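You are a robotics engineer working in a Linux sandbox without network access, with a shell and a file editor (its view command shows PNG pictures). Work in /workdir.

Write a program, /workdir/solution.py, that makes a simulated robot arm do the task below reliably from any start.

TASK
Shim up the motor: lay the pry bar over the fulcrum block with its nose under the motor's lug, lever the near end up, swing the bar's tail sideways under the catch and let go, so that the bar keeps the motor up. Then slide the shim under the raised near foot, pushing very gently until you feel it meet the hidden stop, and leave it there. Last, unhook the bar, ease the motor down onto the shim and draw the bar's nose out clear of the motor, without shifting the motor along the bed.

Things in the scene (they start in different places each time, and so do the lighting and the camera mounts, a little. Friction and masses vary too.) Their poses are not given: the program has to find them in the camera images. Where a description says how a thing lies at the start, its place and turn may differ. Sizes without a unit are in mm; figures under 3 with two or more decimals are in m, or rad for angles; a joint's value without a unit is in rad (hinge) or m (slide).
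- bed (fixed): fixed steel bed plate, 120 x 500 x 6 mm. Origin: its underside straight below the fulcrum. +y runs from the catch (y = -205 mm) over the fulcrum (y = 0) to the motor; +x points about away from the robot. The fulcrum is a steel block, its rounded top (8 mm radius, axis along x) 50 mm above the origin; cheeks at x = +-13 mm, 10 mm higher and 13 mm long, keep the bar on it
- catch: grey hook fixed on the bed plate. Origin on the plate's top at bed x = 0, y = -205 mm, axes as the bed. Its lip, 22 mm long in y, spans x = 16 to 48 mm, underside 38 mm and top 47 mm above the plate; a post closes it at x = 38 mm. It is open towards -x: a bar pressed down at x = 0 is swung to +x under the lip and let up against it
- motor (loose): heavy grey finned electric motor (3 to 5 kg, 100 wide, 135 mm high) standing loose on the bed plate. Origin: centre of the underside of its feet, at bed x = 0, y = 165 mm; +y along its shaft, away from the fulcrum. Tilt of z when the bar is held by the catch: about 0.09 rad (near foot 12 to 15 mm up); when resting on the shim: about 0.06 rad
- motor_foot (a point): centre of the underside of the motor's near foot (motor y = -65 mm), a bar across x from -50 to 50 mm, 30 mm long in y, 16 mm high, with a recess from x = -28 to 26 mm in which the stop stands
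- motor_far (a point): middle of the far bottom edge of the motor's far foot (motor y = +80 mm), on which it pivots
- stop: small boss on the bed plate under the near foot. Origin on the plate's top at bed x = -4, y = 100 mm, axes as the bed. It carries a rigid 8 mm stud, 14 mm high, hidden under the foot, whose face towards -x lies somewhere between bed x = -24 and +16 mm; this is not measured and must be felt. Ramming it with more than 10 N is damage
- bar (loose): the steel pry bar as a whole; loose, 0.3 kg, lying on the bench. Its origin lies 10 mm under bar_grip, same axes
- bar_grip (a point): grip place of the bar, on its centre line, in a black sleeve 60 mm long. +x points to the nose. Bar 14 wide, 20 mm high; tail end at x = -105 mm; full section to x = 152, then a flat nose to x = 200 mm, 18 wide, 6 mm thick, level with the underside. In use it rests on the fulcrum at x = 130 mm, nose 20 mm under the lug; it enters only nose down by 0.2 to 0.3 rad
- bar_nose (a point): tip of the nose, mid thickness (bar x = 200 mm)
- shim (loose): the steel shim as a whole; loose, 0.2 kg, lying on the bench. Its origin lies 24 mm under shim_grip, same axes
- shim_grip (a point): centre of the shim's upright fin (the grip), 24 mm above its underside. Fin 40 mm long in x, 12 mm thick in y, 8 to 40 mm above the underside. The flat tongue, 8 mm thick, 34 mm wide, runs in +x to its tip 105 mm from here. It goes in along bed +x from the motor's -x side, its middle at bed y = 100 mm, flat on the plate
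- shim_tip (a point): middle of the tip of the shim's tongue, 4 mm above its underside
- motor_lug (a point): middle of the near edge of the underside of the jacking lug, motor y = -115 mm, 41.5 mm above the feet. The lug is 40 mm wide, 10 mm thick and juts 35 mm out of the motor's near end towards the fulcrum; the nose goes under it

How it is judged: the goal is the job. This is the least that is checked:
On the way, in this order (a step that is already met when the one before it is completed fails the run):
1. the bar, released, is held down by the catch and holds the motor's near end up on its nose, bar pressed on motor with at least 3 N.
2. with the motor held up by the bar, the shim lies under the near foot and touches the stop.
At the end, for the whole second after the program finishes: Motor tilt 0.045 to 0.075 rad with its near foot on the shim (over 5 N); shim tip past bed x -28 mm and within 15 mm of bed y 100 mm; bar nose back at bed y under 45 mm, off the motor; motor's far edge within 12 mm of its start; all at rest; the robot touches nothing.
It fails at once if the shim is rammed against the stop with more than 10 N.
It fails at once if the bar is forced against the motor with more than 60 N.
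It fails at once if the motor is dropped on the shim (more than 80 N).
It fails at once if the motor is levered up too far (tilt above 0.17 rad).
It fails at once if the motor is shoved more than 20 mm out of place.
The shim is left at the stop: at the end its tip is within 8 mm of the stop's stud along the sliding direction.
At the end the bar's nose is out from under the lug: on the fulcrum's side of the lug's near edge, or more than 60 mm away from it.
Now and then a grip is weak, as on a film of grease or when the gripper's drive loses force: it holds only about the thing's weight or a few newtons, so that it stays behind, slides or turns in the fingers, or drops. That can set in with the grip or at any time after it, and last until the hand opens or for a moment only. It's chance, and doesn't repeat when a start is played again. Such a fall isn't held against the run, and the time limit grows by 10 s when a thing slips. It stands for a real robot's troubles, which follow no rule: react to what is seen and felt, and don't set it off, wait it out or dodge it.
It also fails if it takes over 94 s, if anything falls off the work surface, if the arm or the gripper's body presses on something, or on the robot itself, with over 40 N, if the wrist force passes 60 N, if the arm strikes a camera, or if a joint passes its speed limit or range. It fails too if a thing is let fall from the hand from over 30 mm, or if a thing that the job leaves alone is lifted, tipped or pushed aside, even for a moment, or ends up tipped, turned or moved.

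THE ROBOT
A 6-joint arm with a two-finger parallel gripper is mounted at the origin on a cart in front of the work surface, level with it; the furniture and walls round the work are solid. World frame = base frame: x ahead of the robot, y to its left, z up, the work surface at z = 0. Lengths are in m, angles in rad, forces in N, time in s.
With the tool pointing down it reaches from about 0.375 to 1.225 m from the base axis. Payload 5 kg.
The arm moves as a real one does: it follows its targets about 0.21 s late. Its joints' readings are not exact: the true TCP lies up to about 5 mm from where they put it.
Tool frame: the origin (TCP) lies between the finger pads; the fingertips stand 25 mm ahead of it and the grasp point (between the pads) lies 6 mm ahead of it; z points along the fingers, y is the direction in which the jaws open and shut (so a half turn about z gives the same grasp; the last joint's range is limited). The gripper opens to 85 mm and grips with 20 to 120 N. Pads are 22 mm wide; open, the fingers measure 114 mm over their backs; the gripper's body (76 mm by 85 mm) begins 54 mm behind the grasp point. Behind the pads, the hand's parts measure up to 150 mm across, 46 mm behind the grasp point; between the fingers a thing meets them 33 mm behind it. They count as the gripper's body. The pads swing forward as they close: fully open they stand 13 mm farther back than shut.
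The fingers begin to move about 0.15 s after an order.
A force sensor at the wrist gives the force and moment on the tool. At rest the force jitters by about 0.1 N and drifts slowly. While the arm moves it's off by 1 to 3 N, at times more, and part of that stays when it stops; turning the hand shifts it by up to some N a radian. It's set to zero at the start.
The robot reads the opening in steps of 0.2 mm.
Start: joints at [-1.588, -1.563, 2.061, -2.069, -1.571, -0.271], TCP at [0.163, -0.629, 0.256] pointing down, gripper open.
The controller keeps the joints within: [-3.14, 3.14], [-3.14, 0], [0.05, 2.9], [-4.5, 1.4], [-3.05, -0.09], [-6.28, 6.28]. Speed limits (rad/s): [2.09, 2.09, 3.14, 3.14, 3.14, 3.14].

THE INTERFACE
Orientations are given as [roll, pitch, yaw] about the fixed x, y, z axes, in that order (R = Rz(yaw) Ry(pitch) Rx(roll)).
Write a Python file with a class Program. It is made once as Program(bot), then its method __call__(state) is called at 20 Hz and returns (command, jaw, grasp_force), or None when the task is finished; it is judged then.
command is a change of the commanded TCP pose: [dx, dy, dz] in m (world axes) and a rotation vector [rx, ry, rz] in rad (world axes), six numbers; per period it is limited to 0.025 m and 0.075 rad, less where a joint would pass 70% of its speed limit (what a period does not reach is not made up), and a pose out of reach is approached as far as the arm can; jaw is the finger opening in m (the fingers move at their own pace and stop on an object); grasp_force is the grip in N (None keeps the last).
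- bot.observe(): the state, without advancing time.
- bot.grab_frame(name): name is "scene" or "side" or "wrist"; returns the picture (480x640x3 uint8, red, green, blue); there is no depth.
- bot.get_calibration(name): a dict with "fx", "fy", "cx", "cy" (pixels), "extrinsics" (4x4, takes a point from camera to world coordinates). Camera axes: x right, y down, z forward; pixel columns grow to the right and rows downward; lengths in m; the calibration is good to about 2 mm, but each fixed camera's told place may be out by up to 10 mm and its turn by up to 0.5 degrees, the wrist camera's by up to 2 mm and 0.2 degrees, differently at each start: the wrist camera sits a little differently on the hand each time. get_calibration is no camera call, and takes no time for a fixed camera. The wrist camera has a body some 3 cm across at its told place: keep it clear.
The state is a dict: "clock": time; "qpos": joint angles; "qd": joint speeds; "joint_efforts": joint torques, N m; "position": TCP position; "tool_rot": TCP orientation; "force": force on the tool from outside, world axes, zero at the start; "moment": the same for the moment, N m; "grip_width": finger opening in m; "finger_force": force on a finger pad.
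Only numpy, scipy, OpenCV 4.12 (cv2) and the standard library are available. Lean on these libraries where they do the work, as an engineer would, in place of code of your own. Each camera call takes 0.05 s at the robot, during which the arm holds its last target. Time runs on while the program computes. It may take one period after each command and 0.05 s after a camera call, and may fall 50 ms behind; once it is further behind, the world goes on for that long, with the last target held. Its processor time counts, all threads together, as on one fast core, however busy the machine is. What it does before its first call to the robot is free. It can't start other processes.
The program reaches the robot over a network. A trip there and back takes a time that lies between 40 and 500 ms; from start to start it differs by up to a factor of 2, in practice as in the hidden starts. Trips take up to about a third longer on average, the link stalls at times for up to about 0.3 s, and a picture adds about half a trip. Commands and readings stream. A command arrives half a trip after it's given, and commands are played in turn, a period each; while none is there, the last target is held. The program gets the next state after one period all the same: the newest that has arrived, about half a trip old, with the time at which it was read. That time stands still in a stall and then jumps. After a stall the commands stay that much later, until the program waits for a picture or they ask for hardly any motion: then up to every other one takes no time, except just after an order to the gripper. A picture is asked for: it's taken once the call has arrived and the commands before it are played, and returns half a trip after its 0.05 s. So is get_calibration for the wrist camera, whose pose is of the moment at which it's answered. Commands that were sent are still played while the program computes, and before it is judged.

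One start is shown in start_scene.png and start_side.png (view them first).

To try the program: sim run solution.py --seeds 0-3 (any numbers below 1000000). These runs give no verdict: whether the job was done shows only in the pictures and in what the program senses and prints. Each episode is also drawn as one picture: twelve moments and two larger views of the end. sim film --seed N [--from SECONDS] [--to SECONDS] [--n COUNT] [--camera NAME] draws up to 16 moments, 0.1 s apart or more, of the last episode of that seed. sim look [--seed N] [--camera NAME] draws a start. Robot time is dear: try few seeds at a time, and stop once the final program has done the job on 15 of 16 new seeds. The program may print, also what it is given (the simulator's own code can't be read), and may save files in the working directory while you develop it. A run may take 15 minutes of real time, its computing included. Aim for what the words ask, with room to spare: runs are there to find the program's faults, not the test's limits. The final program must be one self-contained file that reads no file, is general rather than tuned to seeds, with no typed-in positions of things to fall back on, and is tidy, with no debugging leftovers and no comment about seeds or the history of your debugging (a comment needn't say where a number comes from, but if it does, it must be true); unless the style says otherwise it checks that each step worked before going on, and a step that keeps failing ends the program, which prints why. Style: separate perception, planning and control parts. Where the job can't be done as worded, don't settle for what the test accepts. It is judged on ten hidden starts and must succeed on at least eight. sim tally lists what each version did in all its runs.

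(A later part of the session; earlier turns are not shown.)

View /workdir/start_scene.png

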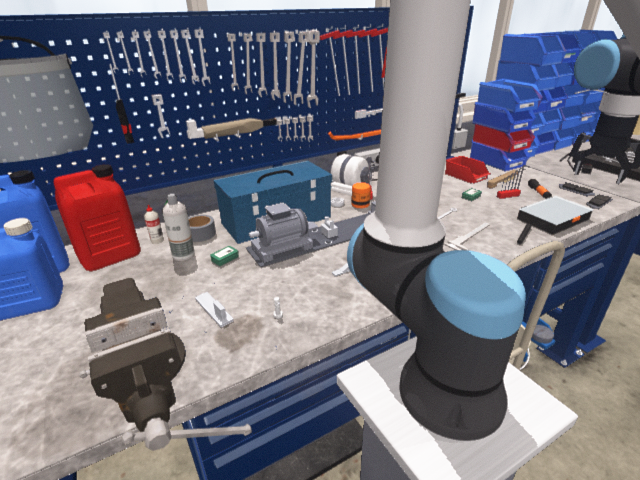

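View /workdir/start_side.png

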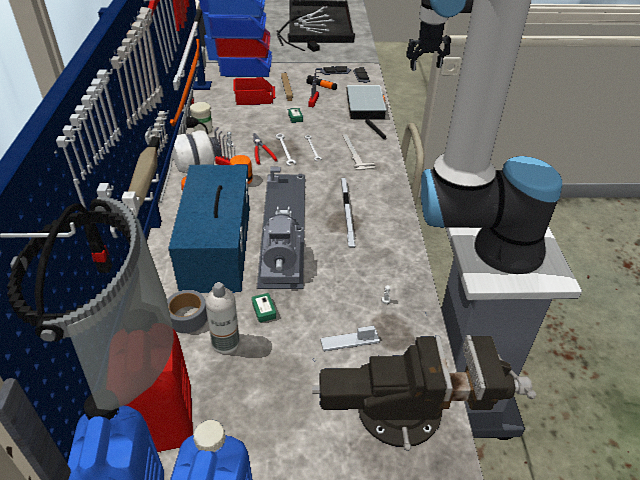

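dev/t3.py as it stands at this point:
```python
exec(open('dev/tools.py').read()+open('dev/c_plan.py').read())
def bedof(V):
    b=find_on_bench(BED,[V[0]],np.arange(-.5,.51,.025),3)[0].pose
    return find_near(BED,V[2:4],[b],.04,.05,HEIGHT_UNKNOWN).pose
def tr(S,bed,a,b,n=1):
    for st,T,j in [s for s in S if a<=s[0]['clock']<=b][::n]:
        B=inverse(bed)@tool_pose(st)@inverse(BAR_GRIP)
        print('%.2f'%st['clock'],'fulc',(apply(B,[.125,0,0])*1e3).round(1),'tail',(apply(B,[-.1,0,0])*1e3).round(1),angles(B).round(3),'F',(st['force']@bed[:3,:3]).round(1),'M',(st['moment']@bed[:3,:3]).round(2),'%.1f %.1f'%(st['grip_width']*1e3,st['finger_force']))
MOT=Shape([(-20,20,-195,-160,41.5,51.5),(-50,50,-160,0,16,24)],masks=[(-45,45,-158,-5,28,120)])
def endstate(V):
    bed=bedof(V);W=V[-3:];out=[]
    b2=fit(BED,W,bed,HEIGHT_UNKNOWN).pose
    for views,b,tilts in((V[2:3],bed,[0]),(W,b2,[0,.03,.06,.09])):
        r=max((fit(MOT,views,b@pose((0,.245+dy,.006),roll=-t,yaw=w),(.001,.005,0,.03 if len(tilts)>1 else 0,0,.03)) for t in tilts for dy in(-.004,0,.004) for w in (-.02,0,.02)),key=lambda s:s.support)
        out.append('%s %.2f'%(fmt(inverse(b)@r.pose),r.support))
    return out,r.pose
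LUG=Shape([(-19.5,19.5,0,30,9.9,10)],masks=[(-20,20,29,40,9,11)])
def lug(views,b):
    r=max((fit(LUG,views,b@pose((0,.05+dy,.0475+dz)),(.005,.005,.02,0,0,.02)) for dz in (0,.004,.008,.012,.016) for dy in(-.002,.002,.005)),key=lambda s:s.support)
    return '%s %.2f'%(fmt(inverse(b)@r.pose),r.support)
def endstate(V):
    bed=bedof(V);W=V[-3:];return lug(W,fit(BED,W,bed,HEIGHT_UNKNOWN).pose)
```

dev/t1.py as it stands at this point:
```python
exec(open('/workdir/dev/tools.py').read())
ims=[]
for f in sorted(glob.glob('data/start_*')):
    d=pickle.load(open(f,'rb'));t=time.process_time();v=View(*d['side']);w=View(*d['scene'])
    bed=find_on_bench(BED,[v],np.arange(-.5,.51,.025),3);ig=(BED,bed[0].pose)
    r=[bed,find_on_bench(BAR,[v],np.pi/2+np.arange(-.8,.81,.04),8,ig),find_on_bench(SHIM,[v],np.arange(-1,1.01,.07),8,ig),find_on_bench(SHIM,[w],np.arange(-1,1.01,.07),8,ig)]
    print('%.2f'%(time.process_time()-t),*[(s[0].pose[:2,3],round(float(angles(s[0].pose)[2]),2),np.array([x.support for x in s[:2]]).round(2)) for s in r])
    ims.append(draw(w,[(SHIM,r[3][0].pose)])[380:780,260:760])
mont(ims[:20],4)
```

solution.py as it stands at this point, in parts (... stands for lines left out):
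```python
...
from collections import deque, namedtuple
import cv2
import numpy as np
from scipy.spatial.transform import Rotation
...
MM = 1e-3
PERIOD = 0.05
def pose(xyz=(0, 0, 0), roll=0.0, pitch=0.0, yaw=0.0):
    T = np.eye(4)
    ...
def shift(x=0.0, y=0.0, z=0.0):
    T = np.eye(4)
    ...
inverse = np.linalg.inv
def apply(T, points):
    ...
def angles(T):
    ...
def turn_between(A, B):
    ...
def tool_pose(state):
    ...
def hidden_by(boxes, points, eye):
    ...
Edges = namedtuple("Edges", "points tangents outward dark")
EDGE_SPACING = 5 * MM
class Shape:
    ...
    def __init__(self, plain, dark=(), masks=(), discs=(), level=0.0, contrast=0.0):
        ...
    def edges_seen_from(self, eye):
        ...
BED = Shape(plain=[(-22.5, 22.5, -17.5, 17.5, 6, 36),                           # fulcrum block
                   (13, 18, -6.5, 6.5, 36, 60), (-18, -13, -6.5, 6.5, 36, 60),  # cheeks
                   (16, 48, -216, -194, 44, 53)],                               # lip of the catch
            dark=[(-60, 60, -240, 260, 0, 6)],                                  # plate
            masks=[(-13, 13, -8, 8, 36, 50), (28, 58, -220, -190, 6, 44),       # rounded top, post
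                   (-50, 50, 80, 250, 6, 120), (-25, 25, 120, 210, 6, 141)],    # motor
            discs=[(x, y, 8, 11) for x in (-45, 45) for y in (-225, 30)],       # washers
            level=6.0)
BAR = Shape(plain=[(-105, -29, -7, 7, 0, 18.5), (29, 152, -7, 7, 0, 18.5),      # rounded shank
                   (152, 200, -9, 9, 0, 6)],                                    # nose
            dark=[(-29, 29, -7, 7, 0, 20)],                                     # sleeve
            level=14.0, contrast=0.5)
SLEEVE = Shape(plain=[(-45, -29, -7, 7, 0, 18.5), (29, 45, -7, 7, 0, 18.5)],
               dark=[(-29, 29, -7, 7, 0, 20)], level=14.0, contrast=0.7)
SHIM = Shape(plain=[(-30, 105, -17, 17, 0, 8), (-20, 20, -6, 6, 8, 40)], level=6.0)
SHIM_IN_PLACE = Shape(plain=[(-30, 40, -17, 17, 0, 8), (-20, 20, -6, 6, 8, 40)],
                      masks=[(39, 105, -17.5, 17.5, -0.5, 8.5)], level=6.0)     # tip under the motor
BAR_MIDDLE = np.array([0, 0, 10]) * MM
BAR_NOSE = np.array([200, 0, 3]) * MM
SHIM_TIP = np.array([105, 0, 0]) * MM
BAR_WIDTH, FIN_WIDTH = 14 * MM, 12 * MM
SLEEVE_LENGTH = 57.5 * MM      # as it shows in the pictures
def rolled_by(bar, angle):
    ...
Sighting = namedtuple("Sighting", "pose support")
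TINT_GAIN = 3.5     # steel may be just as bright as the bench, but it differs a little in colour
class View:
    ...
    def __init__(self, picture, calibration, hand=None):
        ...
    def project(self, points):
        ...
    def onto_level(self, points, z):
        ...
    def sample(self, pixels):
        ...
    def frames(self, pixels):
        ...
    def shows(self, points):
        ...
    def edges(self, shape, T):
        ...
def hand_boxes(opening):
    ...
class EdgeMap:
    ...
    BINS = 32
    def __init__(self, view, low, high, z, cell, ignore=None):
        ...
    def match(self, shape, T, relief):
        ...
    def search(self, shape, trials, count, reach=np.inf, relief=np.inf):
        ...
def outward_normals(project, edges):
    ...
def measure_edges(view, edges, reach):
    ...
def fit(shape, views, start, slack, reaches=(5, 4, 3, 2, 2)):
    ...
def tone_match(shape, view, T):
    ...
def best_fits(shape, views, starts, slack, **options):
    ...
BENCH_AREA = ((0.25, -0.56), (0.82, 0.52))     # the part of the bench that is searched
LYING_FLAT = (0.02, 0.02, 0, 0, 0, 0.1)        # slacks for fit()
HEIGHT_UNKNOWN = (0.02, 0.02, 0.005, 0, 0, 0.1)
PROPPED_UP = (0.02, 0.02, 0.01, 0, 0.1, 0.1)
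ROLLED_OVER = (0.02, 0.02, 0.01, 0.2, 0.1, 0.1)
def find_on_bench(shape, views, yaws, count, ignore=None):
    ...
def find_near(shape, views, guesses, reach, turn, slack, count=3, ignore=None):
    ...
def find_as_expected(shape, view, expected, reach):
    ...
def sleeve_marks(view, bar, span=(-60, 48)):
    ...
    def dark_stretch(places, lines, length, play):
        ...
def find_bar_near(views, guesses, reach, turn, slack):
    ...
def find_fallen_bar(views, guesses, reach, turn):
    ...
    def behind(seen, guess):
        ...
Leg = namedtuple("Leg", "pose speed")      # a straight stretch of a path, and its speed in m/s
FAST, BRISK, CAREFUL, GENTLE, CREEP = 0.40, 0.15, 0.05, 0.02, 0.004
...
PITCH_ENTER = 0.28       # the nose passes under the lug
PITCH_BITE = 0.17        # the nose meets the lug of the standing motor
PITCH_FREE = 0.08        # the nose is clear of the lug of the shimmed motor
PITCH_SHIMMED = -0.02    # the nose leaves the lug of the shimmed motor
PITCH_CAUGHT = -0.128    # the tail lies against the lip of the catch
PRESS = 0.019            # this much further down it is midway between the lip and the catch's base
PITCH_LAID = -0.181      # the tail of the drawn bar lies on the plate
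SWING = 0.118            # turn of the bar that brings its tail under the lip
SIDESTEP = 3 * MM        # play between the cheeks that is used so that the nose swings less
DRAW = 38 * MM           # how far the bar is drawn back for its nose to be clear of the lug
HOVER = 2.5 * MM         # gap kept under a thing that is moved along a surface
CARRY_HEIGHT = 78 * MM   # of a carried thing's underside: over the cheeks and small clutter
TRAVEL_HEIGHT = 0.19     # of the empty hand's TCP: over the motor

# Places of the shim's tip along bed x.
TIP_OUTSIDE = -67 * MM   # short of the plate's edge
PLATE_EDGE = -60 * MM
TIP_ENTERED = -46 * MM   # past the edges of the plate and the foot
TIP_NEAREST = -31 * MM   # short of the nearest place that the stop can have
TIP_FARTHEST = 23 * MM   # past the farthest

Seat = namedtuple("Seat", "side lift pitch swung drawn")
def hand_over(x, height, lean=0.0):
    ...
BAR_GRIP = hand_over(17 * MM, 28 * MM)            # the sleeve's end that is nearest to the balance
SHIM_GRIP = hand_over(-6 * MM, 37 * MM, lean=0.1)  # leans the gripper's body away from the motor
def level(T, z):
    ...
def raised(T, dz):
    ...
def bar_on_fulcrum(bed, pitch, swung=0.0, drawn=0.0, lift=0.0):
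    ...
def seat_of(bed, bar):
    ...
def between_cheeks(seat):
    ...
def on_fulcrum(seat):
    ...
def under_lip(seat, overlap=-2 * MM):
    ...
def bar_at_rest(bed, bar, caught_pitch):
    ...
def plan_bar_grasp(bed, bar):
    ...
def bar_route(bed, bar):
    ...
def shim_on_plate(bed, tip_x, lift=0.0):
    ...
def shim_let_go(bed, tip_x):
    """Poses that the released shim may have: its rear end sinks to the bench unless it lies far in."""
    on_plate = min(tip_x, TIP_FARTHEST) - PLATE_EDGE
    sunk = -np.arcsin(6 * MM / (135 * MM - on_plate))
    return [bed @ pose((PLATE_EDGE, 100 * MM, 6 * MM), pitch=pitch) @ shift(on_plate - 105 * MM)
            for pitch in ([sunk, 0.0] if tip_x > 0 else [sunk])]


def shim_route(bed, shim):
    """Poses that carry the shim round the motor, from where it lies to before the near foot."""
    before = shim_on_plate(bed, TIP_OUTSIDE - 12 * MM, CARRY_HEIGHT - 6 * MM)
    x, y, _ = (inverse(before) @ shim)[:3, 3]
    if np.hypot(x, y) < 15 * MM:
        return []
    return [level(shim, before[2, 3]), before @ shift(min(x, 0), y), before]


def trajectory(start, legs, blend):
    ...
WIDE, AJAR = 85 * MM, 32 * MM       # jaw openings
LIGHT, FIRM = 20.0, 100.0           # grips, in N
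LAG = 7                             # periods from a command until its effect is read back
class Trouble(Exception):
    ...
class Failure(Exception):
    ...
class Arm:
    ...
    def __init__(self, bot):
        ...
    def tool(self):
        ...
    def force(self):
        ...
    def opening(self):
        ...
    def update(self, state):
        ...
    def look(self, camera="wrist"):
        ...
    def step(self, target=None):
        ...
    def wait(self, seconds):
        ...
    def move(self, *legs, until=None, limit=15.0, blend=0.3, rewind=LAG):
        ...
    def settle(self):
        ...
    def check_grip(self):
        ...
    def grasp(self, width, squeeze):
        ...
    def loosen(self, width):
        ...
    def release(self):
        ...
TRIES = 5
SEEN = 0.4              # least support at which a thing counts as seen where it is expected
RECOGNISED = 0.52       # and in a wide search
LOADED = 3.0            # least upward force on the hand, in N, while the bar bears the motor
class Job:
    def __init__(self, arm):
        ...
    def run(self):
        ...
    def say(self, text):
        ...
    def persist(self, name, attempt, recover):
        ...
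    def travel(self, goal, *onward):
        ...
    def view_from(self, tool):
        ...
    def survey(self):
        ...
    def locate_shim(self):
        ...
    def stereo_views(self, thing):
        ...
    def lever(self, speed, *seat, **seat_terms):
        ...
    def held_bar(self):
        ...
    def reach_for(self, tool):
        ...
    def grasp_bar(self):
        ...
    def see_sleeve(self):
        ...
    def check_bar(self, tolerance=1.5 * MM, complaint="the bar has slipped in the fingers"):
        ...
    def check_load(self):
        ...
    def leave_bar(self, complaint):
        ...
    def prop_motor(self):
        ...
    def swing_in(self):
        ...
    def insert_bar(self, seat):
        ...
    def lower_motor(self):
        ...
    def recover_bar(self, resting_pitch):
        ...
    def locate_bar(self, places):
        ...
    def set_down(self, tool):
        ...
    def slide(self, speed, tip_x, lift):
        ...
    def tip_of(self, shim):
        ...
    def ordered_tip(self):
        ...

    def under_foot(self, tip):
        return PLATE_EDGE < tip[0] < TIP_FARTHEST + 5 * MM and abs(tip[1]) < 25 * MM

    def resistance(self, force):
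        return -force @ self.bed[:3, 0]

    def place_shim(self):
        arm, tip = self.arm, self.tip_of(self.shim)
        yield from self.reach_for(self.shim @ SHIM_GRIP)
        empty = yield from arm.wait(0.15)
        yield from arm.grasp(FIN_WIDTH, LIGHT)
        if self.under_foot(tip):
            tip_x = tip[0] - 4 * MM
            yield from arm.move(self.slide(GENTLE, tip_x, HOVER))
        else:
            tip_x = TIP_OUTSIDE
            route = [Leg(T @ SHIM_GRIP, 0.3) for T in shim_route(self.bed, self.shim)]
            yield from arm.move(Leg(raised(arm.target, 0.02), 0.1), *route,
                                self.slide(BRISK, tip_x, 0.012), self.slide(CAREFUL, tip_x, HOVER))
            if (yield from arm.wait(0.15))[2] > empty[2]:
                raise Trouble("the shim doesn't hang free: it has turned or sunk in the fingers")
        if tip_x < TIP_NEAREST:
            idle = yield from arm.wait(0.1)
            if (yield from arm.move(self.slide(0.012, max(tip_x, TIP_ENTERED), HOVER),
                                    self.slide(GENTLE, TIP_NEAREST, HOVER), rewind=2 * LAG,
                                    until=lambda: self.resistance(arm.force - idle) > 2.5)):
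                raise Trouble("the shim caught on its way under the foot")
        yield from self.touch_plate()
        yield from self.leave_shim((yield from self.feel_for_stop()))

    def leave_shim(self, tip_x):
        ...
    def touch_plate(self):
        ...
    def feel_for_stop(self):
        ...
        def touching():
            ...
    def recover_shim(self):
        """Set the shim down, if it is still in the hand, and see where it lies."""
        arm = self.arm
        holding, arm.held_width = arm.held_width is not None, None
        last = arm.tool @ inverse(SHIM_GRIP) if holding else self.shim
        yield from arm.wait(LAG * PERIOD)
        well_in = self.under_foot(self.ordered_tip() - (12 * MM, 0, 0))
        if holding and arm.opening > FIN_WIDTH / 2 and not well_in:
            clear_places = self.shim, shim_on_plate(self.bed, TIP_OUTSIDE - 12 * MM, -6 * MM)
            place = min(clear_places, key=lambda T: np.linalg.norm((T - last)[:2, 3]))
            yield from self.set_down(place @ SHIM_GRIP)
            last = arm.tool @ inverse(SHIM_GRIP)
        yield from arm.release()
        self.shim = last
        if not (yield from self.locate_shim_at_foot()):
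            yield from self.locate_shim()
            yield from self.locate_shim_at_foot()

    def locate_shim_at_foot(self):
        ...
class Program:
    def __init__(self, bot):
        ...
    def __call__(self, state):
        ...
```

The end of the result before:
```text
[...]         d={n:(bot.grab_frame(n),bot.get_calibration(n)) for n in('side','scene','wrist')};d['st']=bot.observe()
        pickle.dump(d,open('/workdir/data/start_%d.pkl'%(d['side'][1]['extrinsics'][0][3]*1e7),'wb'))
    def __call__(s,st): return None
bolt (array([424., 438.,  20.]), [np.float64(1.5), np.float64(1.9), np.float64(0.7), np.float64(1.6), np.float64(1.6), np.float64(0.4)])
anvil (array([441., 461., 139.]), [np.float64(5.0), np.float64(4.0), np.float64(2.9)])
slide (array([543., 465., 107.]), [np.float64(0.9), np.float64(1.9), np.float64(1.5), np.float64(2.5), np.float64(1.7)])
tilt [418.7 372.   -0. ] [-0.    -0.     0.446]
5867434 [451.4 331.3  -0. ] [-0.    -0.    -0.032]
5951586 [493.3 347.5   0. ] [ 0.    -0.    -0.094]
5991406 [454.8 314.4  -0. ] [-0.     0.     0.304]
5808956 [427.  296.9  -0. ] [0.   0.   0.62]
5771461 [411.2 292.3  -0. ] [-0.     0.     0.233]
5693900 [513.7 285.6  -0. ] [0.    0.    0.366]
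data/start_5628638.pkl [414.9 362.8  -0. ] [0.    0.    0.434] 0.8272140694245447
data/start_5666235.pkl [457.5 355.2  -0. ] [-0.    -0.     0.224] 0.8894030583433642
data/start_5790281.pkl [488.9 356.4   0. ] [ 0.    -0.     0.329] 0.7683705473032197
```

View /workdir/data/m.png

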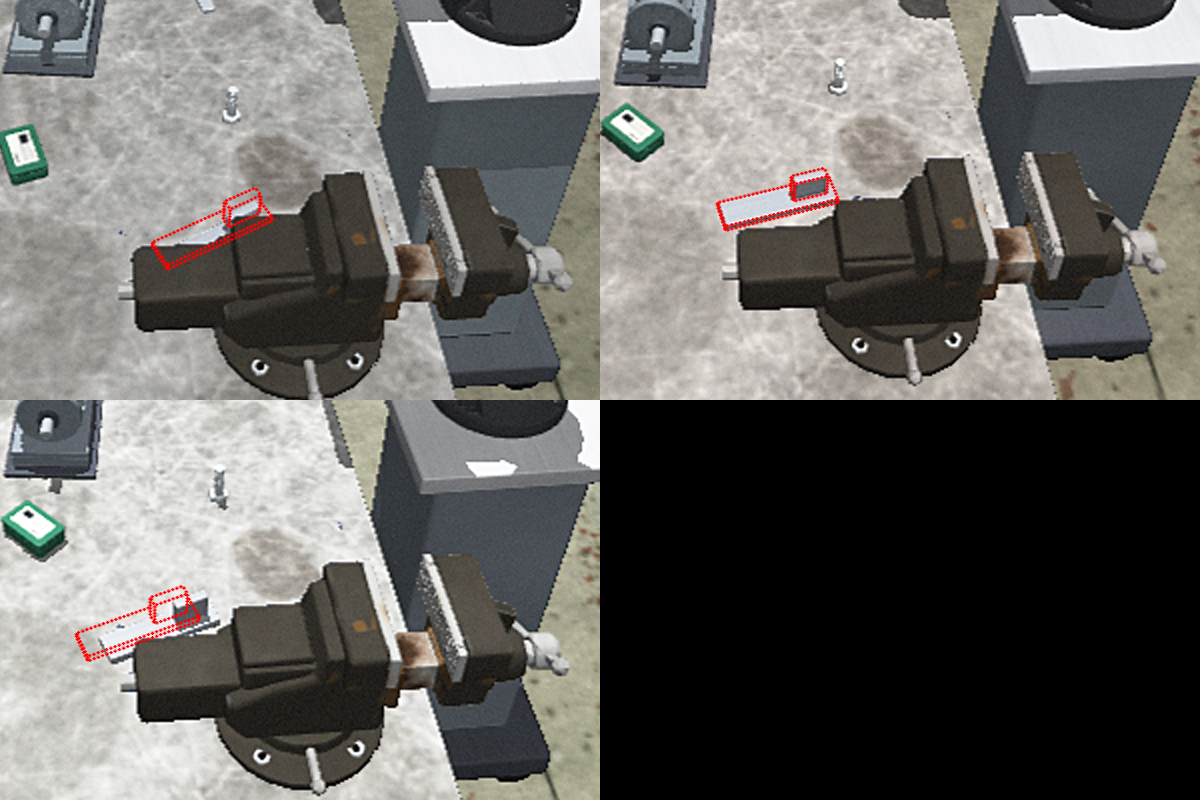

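```bash
cd /workdir && python3 - <<'E'
exec(open('/workdir/dev/ed.py').read())
ed('c_plan','''TRAVEL_HEIGHT = 0.19     # of the empty hand's TCP: over the motor
''','''TRAVEL_HEIGHT = 0.19     # of the empty hand's TCP: over the motor
KEEP_OUT_Y = 0.435       # the lowered hand stays to the right of this, clear of the bench's vice
KNUCKLE = 70 * MM        # half the hand's width, with the jaws ajar
''','''def shim_route(bed, shim):''','''def plan_shim_grasp(shim):
    """Tool pose for the shim. Near the keep-out the hand leans away, and tips the shim on its edge."""
    knuckles = apply(shim @ SHIM_GRIP, [(x, y, -0.04) for x in (-0.015, 0.015) for y in (-KNUCKLE, KNUCKLE)])
    lean = np.clip((knuckles[:, 1].max() - KEEP_OUT_Y) / KNUCKLE, 0, 0.35)
    half_width = 17 * MM
    tipped = pose((0, -half_width, 0), roll=lean) @ shift(y=half_width)
    return shim @ shift(y=half_width * lean) @ tipped @ SHIM_GRIP       # astride the upright fin


def kept_in(T):
    """A thing's pose, moved as far as the upright hand over it needs to clear the keep-out."""
    return shift(y=min(KEEP_OUT_Y - KNUCKLE - T[1, 3], 0)) @ T


def shim_route(bed, shim):''','''    return [level(shim, before[2, 3]), before @ shift(min(x, 0), y), before]''','''    return [kept_in(level(shim, before[2, 3])), kept_in(before @ shift(min(x, 0), y)), before]''')
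ed('e_job','self.reach_for(self.shim @ SHIM_GRIP)','self.reach_for(plan_shim_grasp(self.shim))','clear_places = self.shim, ','clear_places = kept_in(self.shim), ')
E
bash dev/inj "{}"; sim run dev/logged.py --seeds 104,106
```

```text
seed 104: ran (64.88 s, 0.82 s of it while the program computed)
  peaks (forces smoothed over 0.04 s; joint_speed as a share of its limit): {'wrist_N': 20.26, 'joint_speed': 0.55}
  printed:
    log 5898154
      4.3 s  bed seen with support 0.76, bar with 0.68
          8.8 [-29.8  27.8] -0.4 [-0.4 -0.3  1.4] p0.000
          9.8 [-29.8  27.8] -0.4 [ 0.1  0.  -2.8] p-0.000
          11.5 [-29.8  27.8] -0.3 [ 0. -0. -3.] p-0.000
          13.6 [-29.8  27.2] -0.4 [-0.1 -0.  -2.8] p0.280
          15.7 [-29.8  27.5] -0.5 [ -3.5 -16.   10.8] p-0.141
          17.9 [-30.   27.8] -0.7 [-7.6 -7.8 10.3] p-0.145
          19.9 [-30.5  27.5] -0.8 [-0.1 -0.2 -0.1] p-0.126
     19.9 s  the catch holds the bar, and the bar holds the motor up
     22.9 s  shim seen with support 0.66
          touch [-31.   -0.    0.4] bed z 0.2
          push peak 3.9
     50.1 s  stop felt at bed x = -5.5 mm; shim's tip seen at -4.9 mm, -0.1 mm off its track, with support 0.67
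          54.7 [-29.   28.2] -0.7 [-1.6 -0.   2.7] p-0.124
          55.8 [-29.   28.2] -0.7 [-3.5 -8.1 10. ] p-0.140
          59.6 [-29.2  28.2] -0.5 [ 0.4  1.4 -0.8] p0.078
          62.0 [-29.   28.2] -0.5 [-0. -0. -2.] p-0.179
          62.5 [-29.   28.2] -0.4 [ 0.3 -0.1  0.2] p-0.181
     63.5 s  done: the motor rests on the shim and the bar is clear
seed 106: ran (68.31 s, 0.88 s of it while the program computed)
  peaks (forces smoothed over 0.04 s; joint_speed as a share of its limit): {'wrist_N': 41.48, 'joint_speed': 0.57}
  printed:
    log 5851103
      5.0 s  bed seen with support 0.70, bar with 0.66
          9.4 [-29.5  28. ] 0.4 [-0.2  0.   1.6] p0.000
          10.3 [-29.5  28. ] 0.4 [-0.2 -0.1 -2.8] p-0.000
          12.6 [-29.5  27.8] 0.5 [ 0.1  0.1 -2.8] p-0.000
          14.7 [-29.5  28. ] 0.3 [-0.1 -0.1 -2.7] p0.280
          16.8 [-29.5  27.8] 0.2 [ -2.7 -18.6  11.3] p-0.139
          19.1 [-29.5  27.8] 0.1 [ -6.9 -11.5  10.8] p-0.144
          21.1 [-30.8  27.2] 0.0 [-0.2 -0.   0.1] p-0.129
     21.1 s  the catch holds the bar, and the bar holds the motor up
     24.1 s  shim seen with support 0.71
     30.0 s  trouble in placing the shim: the thing lies askew in the fingers
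     32.0 s  shim seen with support 0.79
     37.9 s  trouble in placing the shim: the thing lies askew in the fingers
     39.9 s  shim seen with support 0.78
     46.7 s  trouble in placing the shim: the thing lies askew in the fingers
     48.7 s  shim seen with support 0.78
     54.8 s  trouble in placing the shim: the thing lies askew in the fingers
     56.8 s  shim seen with support 0.78
     62.8 s  trouble in placing the shim: the grip has lost its force
     66.8 s  shim seen with support 0.77
     66.8 s  giving up: placing the shim failed 5 times, at last because the grip has lost its force
seed 104 drawn, picture: /workdir/pics/film_125_104.png
seed 106 drawn, picture: /workdir/pics/film_125_106.png
2 run
```

```bash
cd /workdir && python3 - <<'E'
exec(open('dev/t3.py').read())
S,V=load('5851103')
for v in V:
    if v.t>23: print(v.t,fmt(find_near(SHIM,[v],[level(v.hand[0]@inverse(hand_over(.04,.25)),0)],.04,.2,LYING_FLAT).pose))
trace(S,25,28,2);print([s[0]['tool_rot'] for s in S if 26<s[0]['clock']<26.1])
E
sim film --seed 106 --from 25.5 --to 27.3 --n 4 --camera wrist
```

View /workdir/pics/part_16_106.png

```text
24.125 [466.6 385.9   0. ] [-0.    -0.    -0.099]
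31.975 [466.9 385.5   0. ] [-0.     0.    -0.098]
39.9333 [467.  385.4   0. ] [-0.     0.    -0.098]
48.6667 [467.1 385.2   0. ] [-0.     0.    -0.099]
56.775 [467.2 385.1   0. ] [-0.     0.    -0.099]
66.8333 [467.2 366.    0. ] [-0.     0.    -0.103]
25.02 [469.29 379.72 163.29] [ -9.18  -0.52 -89.81] p0.083 F [-0.  -0.9  1. ] M [-0.6   0.34  0.01] 32.0 0.0
25.12 [465.12 379.67 131.79] [ -5.02  -0.47 -70.07] p0.089 F [0.6 0.1 0.5] M [-0.65  0.31  0.  ] 32.0 0.0
25.23 [462.73 379.52 101.7 ] [ -2.62  -0.32 -49.74] p0.092 F [ 0.5 -1.2 -0.2] M [-0.68  0.3   0.  ] 32.0 0.0
25.32 [461.51 379.38  82.54] [ -1.41  -0.18 -37.59] p0.093 F [-0.3 -1.  -1.1] M [-0.67  0.3  -0.01] 32.0 0.0
25.43 [460.78 379.29  66.41] [ -0.67  -0.09 -25.13] p0.094 F [ 0.6  0.1 -0.4] M [-0.65  0.28 -0.01] 32.0 0.0
25.52 [460.49 379.25  56.37] [ -0.39  -0.05 -15.68] p0.094 F [ 1.2 -0.9  0.2] M [-0.65  0.27 -0.02] 32.0 0.0
25.63 [460.22 379.2   48.11] [-0.12  0.   -7.42] p0.094 F [ 0.5 -0.5  0.7] M [-0.65  0.28 -0.01] 32.0 0.0
25.73 [460.12 379.18  44.13] [-0.02  0.02 -3.45] p0.094 F [-0.2 -0.3 -0.2] M [-0.66  0.28 -0.  ] 32.0 0.0
25.82 [460.09 379.18  42.06] [ 0.02  0.02 -1.37] p0.094 F [ 0.2 -0.   0.1] M [-0.65  0.27 -0.01] 32.0 0.0
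25.93 [460.09 379.19  41.22] [ 0.01  0.01 -0.53] p0.095 F [ 0.2 -0.3  0.2] M [-0.64  0.27 -0.02] 32.0 0.0
26.03 [460.1  379.19  40.87] [ 0.01  0.01 -0.18] p0.095 F [-0.  -0.4  0.3] M [-0.65  0.26 -0.02] 32.0 0.0
26.12 [460.11 379.2   40.77] [ 0.    0.   -0.08] p0.095 F [ 0.1 -0.5  0.2] M [-0.64  0.28 -0.01] 32.0 0.0
26.23 [460.1  379.2   40.71] [ 0.   -0.   -0.02] p0.095 F [ 0.  -0.3  0.1] M [-0.64  0.27 -0.01] 32.0 0.0
26.33 [460.12 379.23  40.72] [-0.01 -0.03 -0.03] p0.095 F [-0.8  5.3  6.4] M [1.25 0.15 0.22] 21.2 3.0
26.43 [460.29 379.28  40.97] [-0.19 -0.08 -0.2 ] p0.095 F [-5.4 -4.5 13.5] M [-0.94  1.29  0.32] 17.2 19.1
26.53 [460.29 379.26  41.  ] [-0.18 -0.06 -0.15] p0.095 F [-5.3 -4.6 13. ] M [-1.    1.24  0.29] 17.2 19.1
26.63 [460.28 379.24  41.02] [-0.18 -0.04 -0.17] p0.095 F [-5.  -4.8 12.4] M [-1.06  1.19  0.27] 17.2 19.0
26.73 [460.28 379.22  41.05] [-0.17 -0.02 -0.2 ] p0.095 F [-4.6 -4.9 11.9] M [-1.16  1.15  0.24] 17.2 18.9
26.83 [460.28 379.21  41.08] [-0.17 -0.01 -0.24] p0.095 F [-4.2 -4.8 11.3] M [-1.18  1.07  0.21] 17.2 18.8
26.92 [460.28 379.2   41.09] [-0.17 -0.   -0.24] p0.095 F [-4.3 -4.9 11. ] M [-1.19  1.05  0.2 ] 17.2 18.8
27.03 [460.28 379.2   41.1 ] [-0.17  0.   -0.25] p0.095 F [-4.2 -4.9 11.2] M [-1.2   1.05  0.2 ] 17.2 18.8
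27.12 [460.28 379.2   41.1 ] [-0.17  0.   -0.25] p0.095 F [-4.1 -4.8 11.1] M [-1.19  1.05  0.2 ] 17.2 18.8
27.23 [460.14 379.21  40.92] [-0.04 -0.01 -0.07] p0.095 F [ 0.1 -0.3  0.4] M [-0.64  0.29  0.  ] 27.9 0.0
27.32 [460.11 379.2   40.86] [-0.01 -0.   -0.01] p0.095 F [ 0.1 -0.3  0.4] M [-0.63  0.27 -0.01] 32.0 0.0
27.43 [460.11 379.2   40.85] [-0. -0. -0.] p0.095 F [ 0.2 -0.3  0.2] M [-0.64  0.26 -0.01] 32.0 0.0
27.52 [460.11 379.2   40.85] [-0.  0.  0.] p0.095 F [ 0.2 -0.2  0.1] M [-0.64  0.27 -0.01] 29.6 0.0
27.62 [460.29 379.33  41.05] [-0.18 -0.13 -0.16] p0.095 F [-4.9 -3.8 12.5] M [-0.86  1.19  0.3 ] 17.5 16.3
27.67 [460.29 379.29  41.11] [-0.19 -0.09 -0.14] p0.095 F [-5.5 -4.7 13.6] M [-0.96  1.32  0.33] 17.2 19.2
27.83 [460.28 379.25  41.15] [-0.18 -0.05 -0.15] p0.095 F [-5.1 -4.5 12.8] M [-1.03  1.21  0.29] 17.2 19.0
27.93 [460.28 379.24  41.17] [-0.17 -0.04 -0.16] p0.095 F [-4.8 -4.7 12.6] M [-1.05  1.18  0.27] 17.2 19.0
[array([2.812, 0.095, 3.01 ]), array([2.812, 0.095, 3.01 ])]
picture: /workdir/pics/part_16_106.png
```

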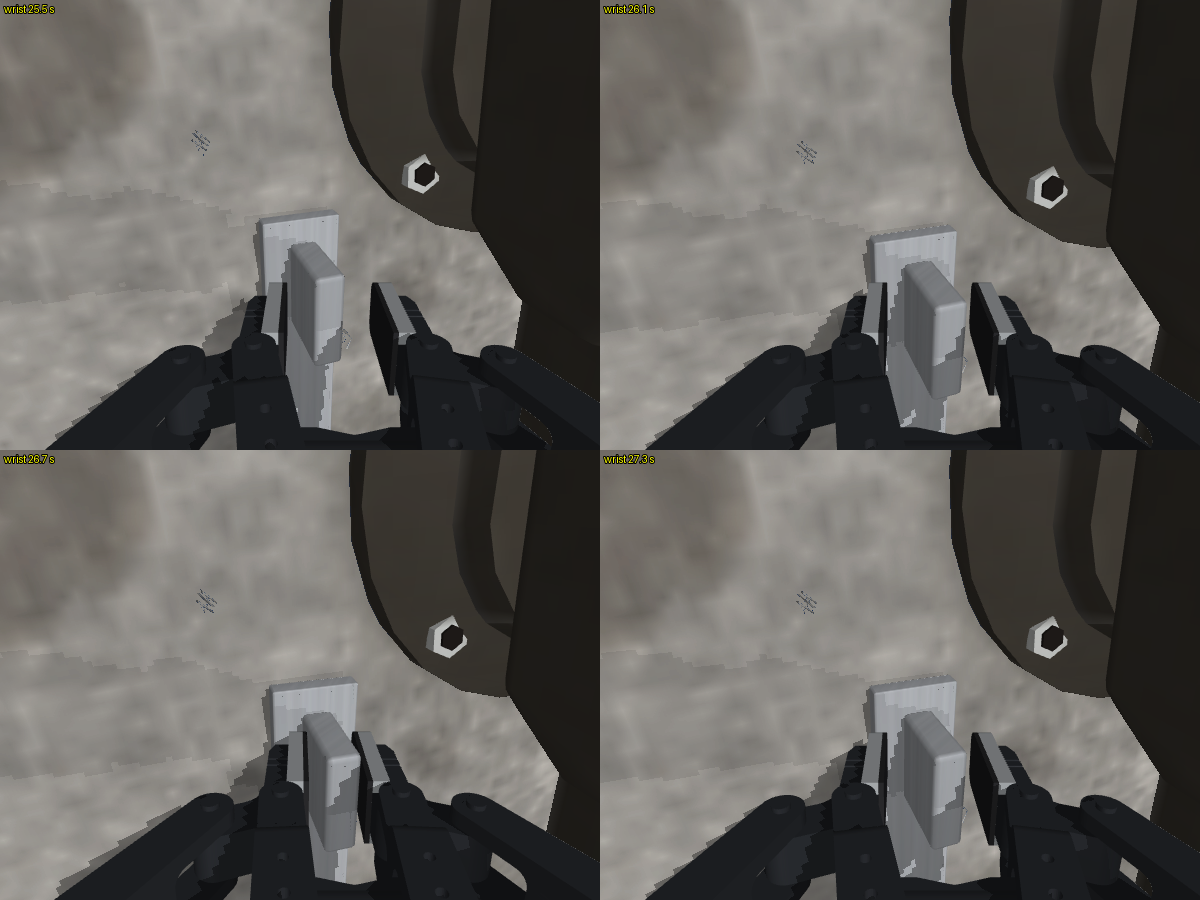

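```bash
cd /workdir && python3 - <<'E'
exec(open('/workdir/dev/ed.py').read())
s=open('dev/c_plan.py').read()
old=s[s.index('def plan_shim_grasp'):s.index('def shim_route')]
ed('c_plan',old,'''def overreach(shim):
    """How far the upright hand would reach into the keep-out to grip the shim."""
    return shim[1, 3] + KNUCKLE - KEEP_OUT_Y


def plan_shim_push(shim):
    """First and last tool pose of a push away from the keep-out, by a leaning hand astride the fin."""
    lean = min(overreach(shim) / KNUCKLE, 0.35)
    forward = shift(20 * MM, 17 * MM * lean, 17 * MM * lean)    # near the balance, clear of the tongue
    start = shim @ forward @ pose(roll=lean) @ SHIM_GRIP
    play = (AJAR - FIN_WIDTH) / 2
    return start, shift(y=-(overreach(shim) + play + 8 * MM)) @ start


''','''[kept_in(level(shim, before[2, 3])), kept_in(before @ shift(min(x, 0), y)), before]''','''[level(shim, before[2, 3]), before @ shift(min(x, 0), y), before]''')
ed('e_job','self.reach_for(plan_shim_grasp(self.shim))','self.reach_for(self.shim @ SHIM_GRIP)','clear_places = kept_in(self.shim), ','clear_places = self.shim, ',
'''    def place_shim(self):
''','''    def push_shim_clear(self):
        start, end = plan_shim_push(self.shim)
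        yield from self.reach_for(start)
        yield from self.arm.move(Leg(end, CAREFUL))
        self.shim = shift(y=-overreach(self.shim)) @ self.shim
        yield from self.locate_shim()
        if overreach(self.shim) > 0:
            raise Trouble("the shim still lies too near the vice to be gripped")

    def place_shim(self):
        if overreach(self.shim) > 0:
            yield from self.push_shim_clear()
''')
E
bash dev/inj "{}"; sim run dev/logged.py --seeds 106; python3 - <<'E'
exec(open('dev/t3.py').read())
S,V=load('5851103')
for v in V:
    if v.hand and v.eye[1]>.2: print(v.t,fmt(find_near(SHIM,[v],[level(v.hand[0]@inverse(hand_over(.04,.25)),0)],.04,.2,LYING_FLAT).pose));t=v.t
trace(S,t-3.2,t+3,3)
for f in sorted(glob.glob('data/start_*')):
    d=pickle.load(open(f,'rb'));v=View(*d['side']);w=View(*d['scene'])
    bed=find_on_bench(BED,[v],np.arange(-.5,.51,.025),3)[0].pose
    s=find_on_bench(SHIM,[v,w],np.arange(-1,1.01,.07),8,(BED,bed))
    other=next(x for x in s if np.linalg.norm((x.pose-s[0].pose)[:2,3])>.04)
    if s[0].support-other.support<.12: print(f,[(fmt(x.pose),round(x.support,2)) for x in s[:3]],round(other.support,2))
    if s[0].pose[1,3]>.4: mont([draw(u,[(SHIM,s[0].pose)],1.5) for u in(v,w)],2)
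E
```

View /workdir/data/m.png

```text
seed 106: ran (62.05 s, 0.84 s of it while the program computed)
  peaks (forces smoothed over 0.04 s; joint_speed as a share of its limit): {'wrist_N': 22.9, 'joint_speed': 0.57}
  printed:
    log 5851103
      5.4 s  bed seen with support 0.71, bar with 0.67
          8.4 [-29.5  28. ] 0.3 [1.2 0.7 1.2] p0.000
          9.3 [-29.5  28. ] 0.4 [-0.   0.3 -2.9] p-0.000
          11.4 [-29.5  27.8] 0.5 [ 0.2  0.2 -3.1] p-0.000
          13.7 [-29.5  28. ] 0.3 [-0.2 -0.1 -3. ] p0.280
          15.8 [-29.5  27.8] 0.2 [ -2.7 -18.6  10.6] p-0.140
          18.0 [-29.8  27.8] 0.2 [ -6.9 -10.8   9.8] p-0.145
          20.1 [-30.8  27. ] 0.0 [-0.1 -0.1 -0. ] p-0.129
     20.1 s  the catch holds the bar, and the bar holds the motor up
     23.1 s  shim seen with support 0.72
     27.8 s  shim seen with support 0.82
          touch [-31.    0.    0.2] bed z 0.5
          push peak 4.6
     47.8 s  stop felt at bed x = -24.2 mm; shim's tip seen at -23.5 mm, 0.4 mm off its track, with support 0.68
          52.0 [-29.5  28. ] 0.1 [-1.3 -0.2  2.1] p-0.124
          53.1 [-29.5  28. ] 0.1 [ -2.5 -13.2   7.8] p-0.139
          56.5 [-29.5  28. ] 0.3 [ 0.4  1.9 -0.4] p0.078
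          58.9 [-29.2  28. ] 0.2 [-0.2 -0.  -2.8] p-0.178
          59.6 [-29.2  28. ] 0.3 [0.1 0.  0.2] p-0.181
     60.7 s  done: the motor rests on the shim and the bar is clear
seed 106 drawn, picture: /workdir/pics/film_126_106.png
1 run
23.15 [466.6 385.9   0. ] [-0.    -0.    -0.099]
27.8417 [466.5 362.8   0. ] [-0.    -0.     0.015]
24.64 [480.18 378.65  47.34] [-0.09  0.01 -6.45] p0.095 F [0.4 0.1 0.4] M [-0.6   0.28 -0.01] 32.0 0.0
24.80 [480.07 378.64  42.45] [ 0.02  0.03 -1.56] p0.095 F [0.1 0.  0.1] M [-0.58  0.25 -0.  ] 32.0 0.0
24.93 [480.07 378.65  41.33] [ 0.02 -1.24 -0.44] p0.095 F [ 0.4 -0.1  0.4] M [-0.57  0.26 -0.  ] 32.0 0.0
25.10 [480.09 378.52  40.98] [ 0.   -6.11 -0.09] p0.096 F [ 0.3 -0.1  0.3] M [-0.56  0.24 -0.  ] 32.0 0.0
25.24 [480.1  376.94  40.91] [ -0.01 -12.03  -0.02] p0.096 F [ 0.5 -0.4  0.1] M [-0.55  0.27 -0.02] 32.0 0.0
25.39 [480.11 372.4   40.9 ] [ -0.02 -14.98  -0.01] p0.096 F [-0.4  0.8  1.1] M [-0.09  0.34  0.08] 32.0 0.9
25.55 [480.26 365.65  41.05] [ -0.16 -15.74  -0.16] p0.096 F [0.8 1.2 2.3] M [-0.13  0.22  0.05] 32.0 0.8
25.69 [480.22 358.97  41.02] [ -0.12 -15.74  -0.13] p0.096 F [-0.6  3.5  4.3] M [0.66 0.28 0.18] 32.0 2.0
25.85 [480.25 351.26  41.05] [ -0.16 -11.17  -0.16] p0.096 F [0.2 1.5 1.6] M [0.14 0.23 0.09] 32.0 1.3
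26.00 [480.25 345.03  41.05] [-0.16 -5.16 -0.16] p0.096 F [-0.1  1.6  1.6] M [0.15 0.23 0.09] 32.0 1.3
26.14 [480.25 341.68  41.06] [-0.15 -1.81 -0.17] p0.096 F [-0.   1.6  2. ] M [0.2  0.22 0.09] 32.0 1.4
26.29 [480.24 340.46  41.06] [-0.15 -0.59  3.16] p0.096 F [-0.1  1.9  2.1] M [0.22 0.23 0.1 ] 32.0 1.4
26.45 [480.21 340.11  41.13] [-0.12 -0.25 33.09] p0.096 F [0.1 1.9 1.1] M [0.03 0.18 0.06] 32.0 1.1
26.60 [479.92 339.84  47.76] [ 0.17  0.03 83.13] p0.095 F [ 0.1 -0.5 -1.7] M [-0.52  0.3   0.01] 32.0 0.2
26.75 [480.51 339.9   75.6 ] [  3.17   2.84 108.04] p0.094 F [ 0.3  0.2 -0.4] M [-0.64  0.3  -0.  ] 32.0 0.0
26.90 [482.32 340.59 123.23] [11.9  10.61 99.08] p0.093 F [ 0.9 -1.4  0.5] M [-0.64  0.29 -0.01] 32.0 0.0
27.05 [486.87 343.75 171.65] [16.99 15.16 72.69] p0.080 F [-1.9 -1.1  1.4] M [-0.56  0.29  0.01] 32.0 0.0
27.18 [494.49 349.71 206.8 ] [12.04 11.35 43.66] p0.051 F [1.2 0.8 1.8] M [-0.31  0.12 -0.01] 39.0 0.0
27.33 [502.27 356.54 233.78] [ 4.27  4.51 16.68] p0.021 F [0.8 0.6 2.4] M [-0.05 -0.04 -0.01] 61.2 0.0
27.50 [505.74 360.11 246.52] [0.79 0.95 3.94] p0.006 F [0.4 0.1 1.3] M [ 0.02 -0.01 -0.  ] 83.8 0.0
27.65 [506.35 360.86 249.47] [0.18 0.2  0.99] p0.001 F [ 0.1 -0.5  0.3] M [-0.02 -0.02 -0.01] 85.0 0.0
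27.67 [506.38 360.89 249.61] [0.15 0.17 0.85] p0.001 F [ 0.3 -0.6  0.1] M [-0.    0.   -0.01] 85.0 0.0
28.12 [506.54 361.05 250.44] [-6.06  0.22 -7.92] p0.000 F [ 0.2 -0.3  0. ] M [-0. -0. -0.] 85.0 0.0
28.27 [506.03 361.11 249.72] [-26.99   0.93 -39.93] p0.002 F [ 1.1 -0.3  0.6] M [-0.   -0.1  -0.01] 80.5 0.0
28.43 [498.25 361.61 238.66] [-36.21   1.05 -83.11] p0.021 F [ 1.5 -1.4  1.5] M [-0.   -0.1  -0.02] 59.9 0.0
28.57 [482.62 362.64 208.61] [ -22.22    0.07 -107.16] p0.056 F [ 0.4 -0.5  0.3] M [-0.    0.14 -0.02] 38.2 0.0
28.72 [469.12 363.38 160.12] [ -8.71  -0.67 -91.92] p0.085 F [-0.   0.7  0.3] M [ 0.01  0.27 -0.  ] 32.0 0.0
28.87 [463.68 363.31 111.45] [ -3.28  -0.6  -59.33] p0.095 F [ 0.9 -1.4 -0.7] M [ 0.    0.22 -0.  ] 32.0 0.0
29.02 [461.46 362.95  75.98] [ -1.05  -0.23 -34.94] p0.098 F [ 0.1 -0.6 -0.3] M [-0.    0.21 -0.  ] 32.0 0.0
29.18 [460.82 362.82  56.05] [ -0.41  -0.11 -18.59] p0.099 F [ 0.5 -0.9 -0.7] M [-0.01  0.22  0.  ] 32.0 0.0
29.32 [460.49 362.72  44.69] [-0.08 -0.01 -7.23] p0.100 F [ 0.7 -0.1  0.2] M [ 0.    0.22 -0.  ] 32.0 0.0
29.47 [460.37 362.68  39.39] [ 0.04  0.03 -1.93] p0.100 F [-0.2 -0.   0.1] M [-0.   0.2 -0. ] 32.0 0.0
29.62 [460.39 362.7   37.93] [ 0.02  0.01 -0.47] p0.100 F [ 0.3 -0.3  0.4] M [-0.    0.2  -0.01] 32.0 0.0
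29.77 [460.4  362.71  37.56] [ 0.01  0.   -0.1 ] p0.100 F [ 0.4 -0.3  0.2] M [ 0.    0.2  -0.01] 32.0 0.0
29.93 [460.4  362.71  37.48] [ 0.    0.   -0.02] p0.100 F [ 0.1 -0.2  0.3] M [-0.   0.2 -0. ] 32.0 0.0
30.07 [460.41 362.71  37.46] [0.   0.   0.04] p0.100 F [ 0.3 -0.3  0.3] M [ 0.    0.2  -0.01] 17.2 0.0
30.22 [460.41 362.72  37.46] [-0.   -0.    0.16] p0.100 F [ 0.2 -0.4  0.3] M [ 0.    0.21 -0.  ] 14.1 0.0
30.38 [460.45 362.7   37.54] [-0.04  0.02  0.08] p0.100 F [ 0.9 -0.1 -0.3] M [ 0.03  0.03 -0.02] 11.7 19.7
30.52 [460.38 362.7   37.54] [0.03 0.02 0.08] p0.100 F [ 0.7 -0.4 -0.7] M [ 0.04  0.13 -0.01] 11.7 19.6
30.66 [460.36 362.69  37.55] [0.05 0.02 2.57] p0.100 F [ 0.6 -0.3 -0.8] M [ 0.02  0.15 -0.01] 11.7 19.6
30.82 [460.27 362.66  37.76] [ 0.14  0.06 14.03] p0.100 F [ 0.2 -0.3 -2. ] M [ 0.    0.33 -0.01] 11.7 19.5
data/start_5838629.pkl [('[446.4 445.2   0. ] [-0.     0.    -0.086]', 0.48), ('[364.7 404.    0. ] [0.    0.    0.056]', 0.43), ('[607.8 446.4   0. ] [-0.    -0.     0.028]', 0.39)] 0.43
```

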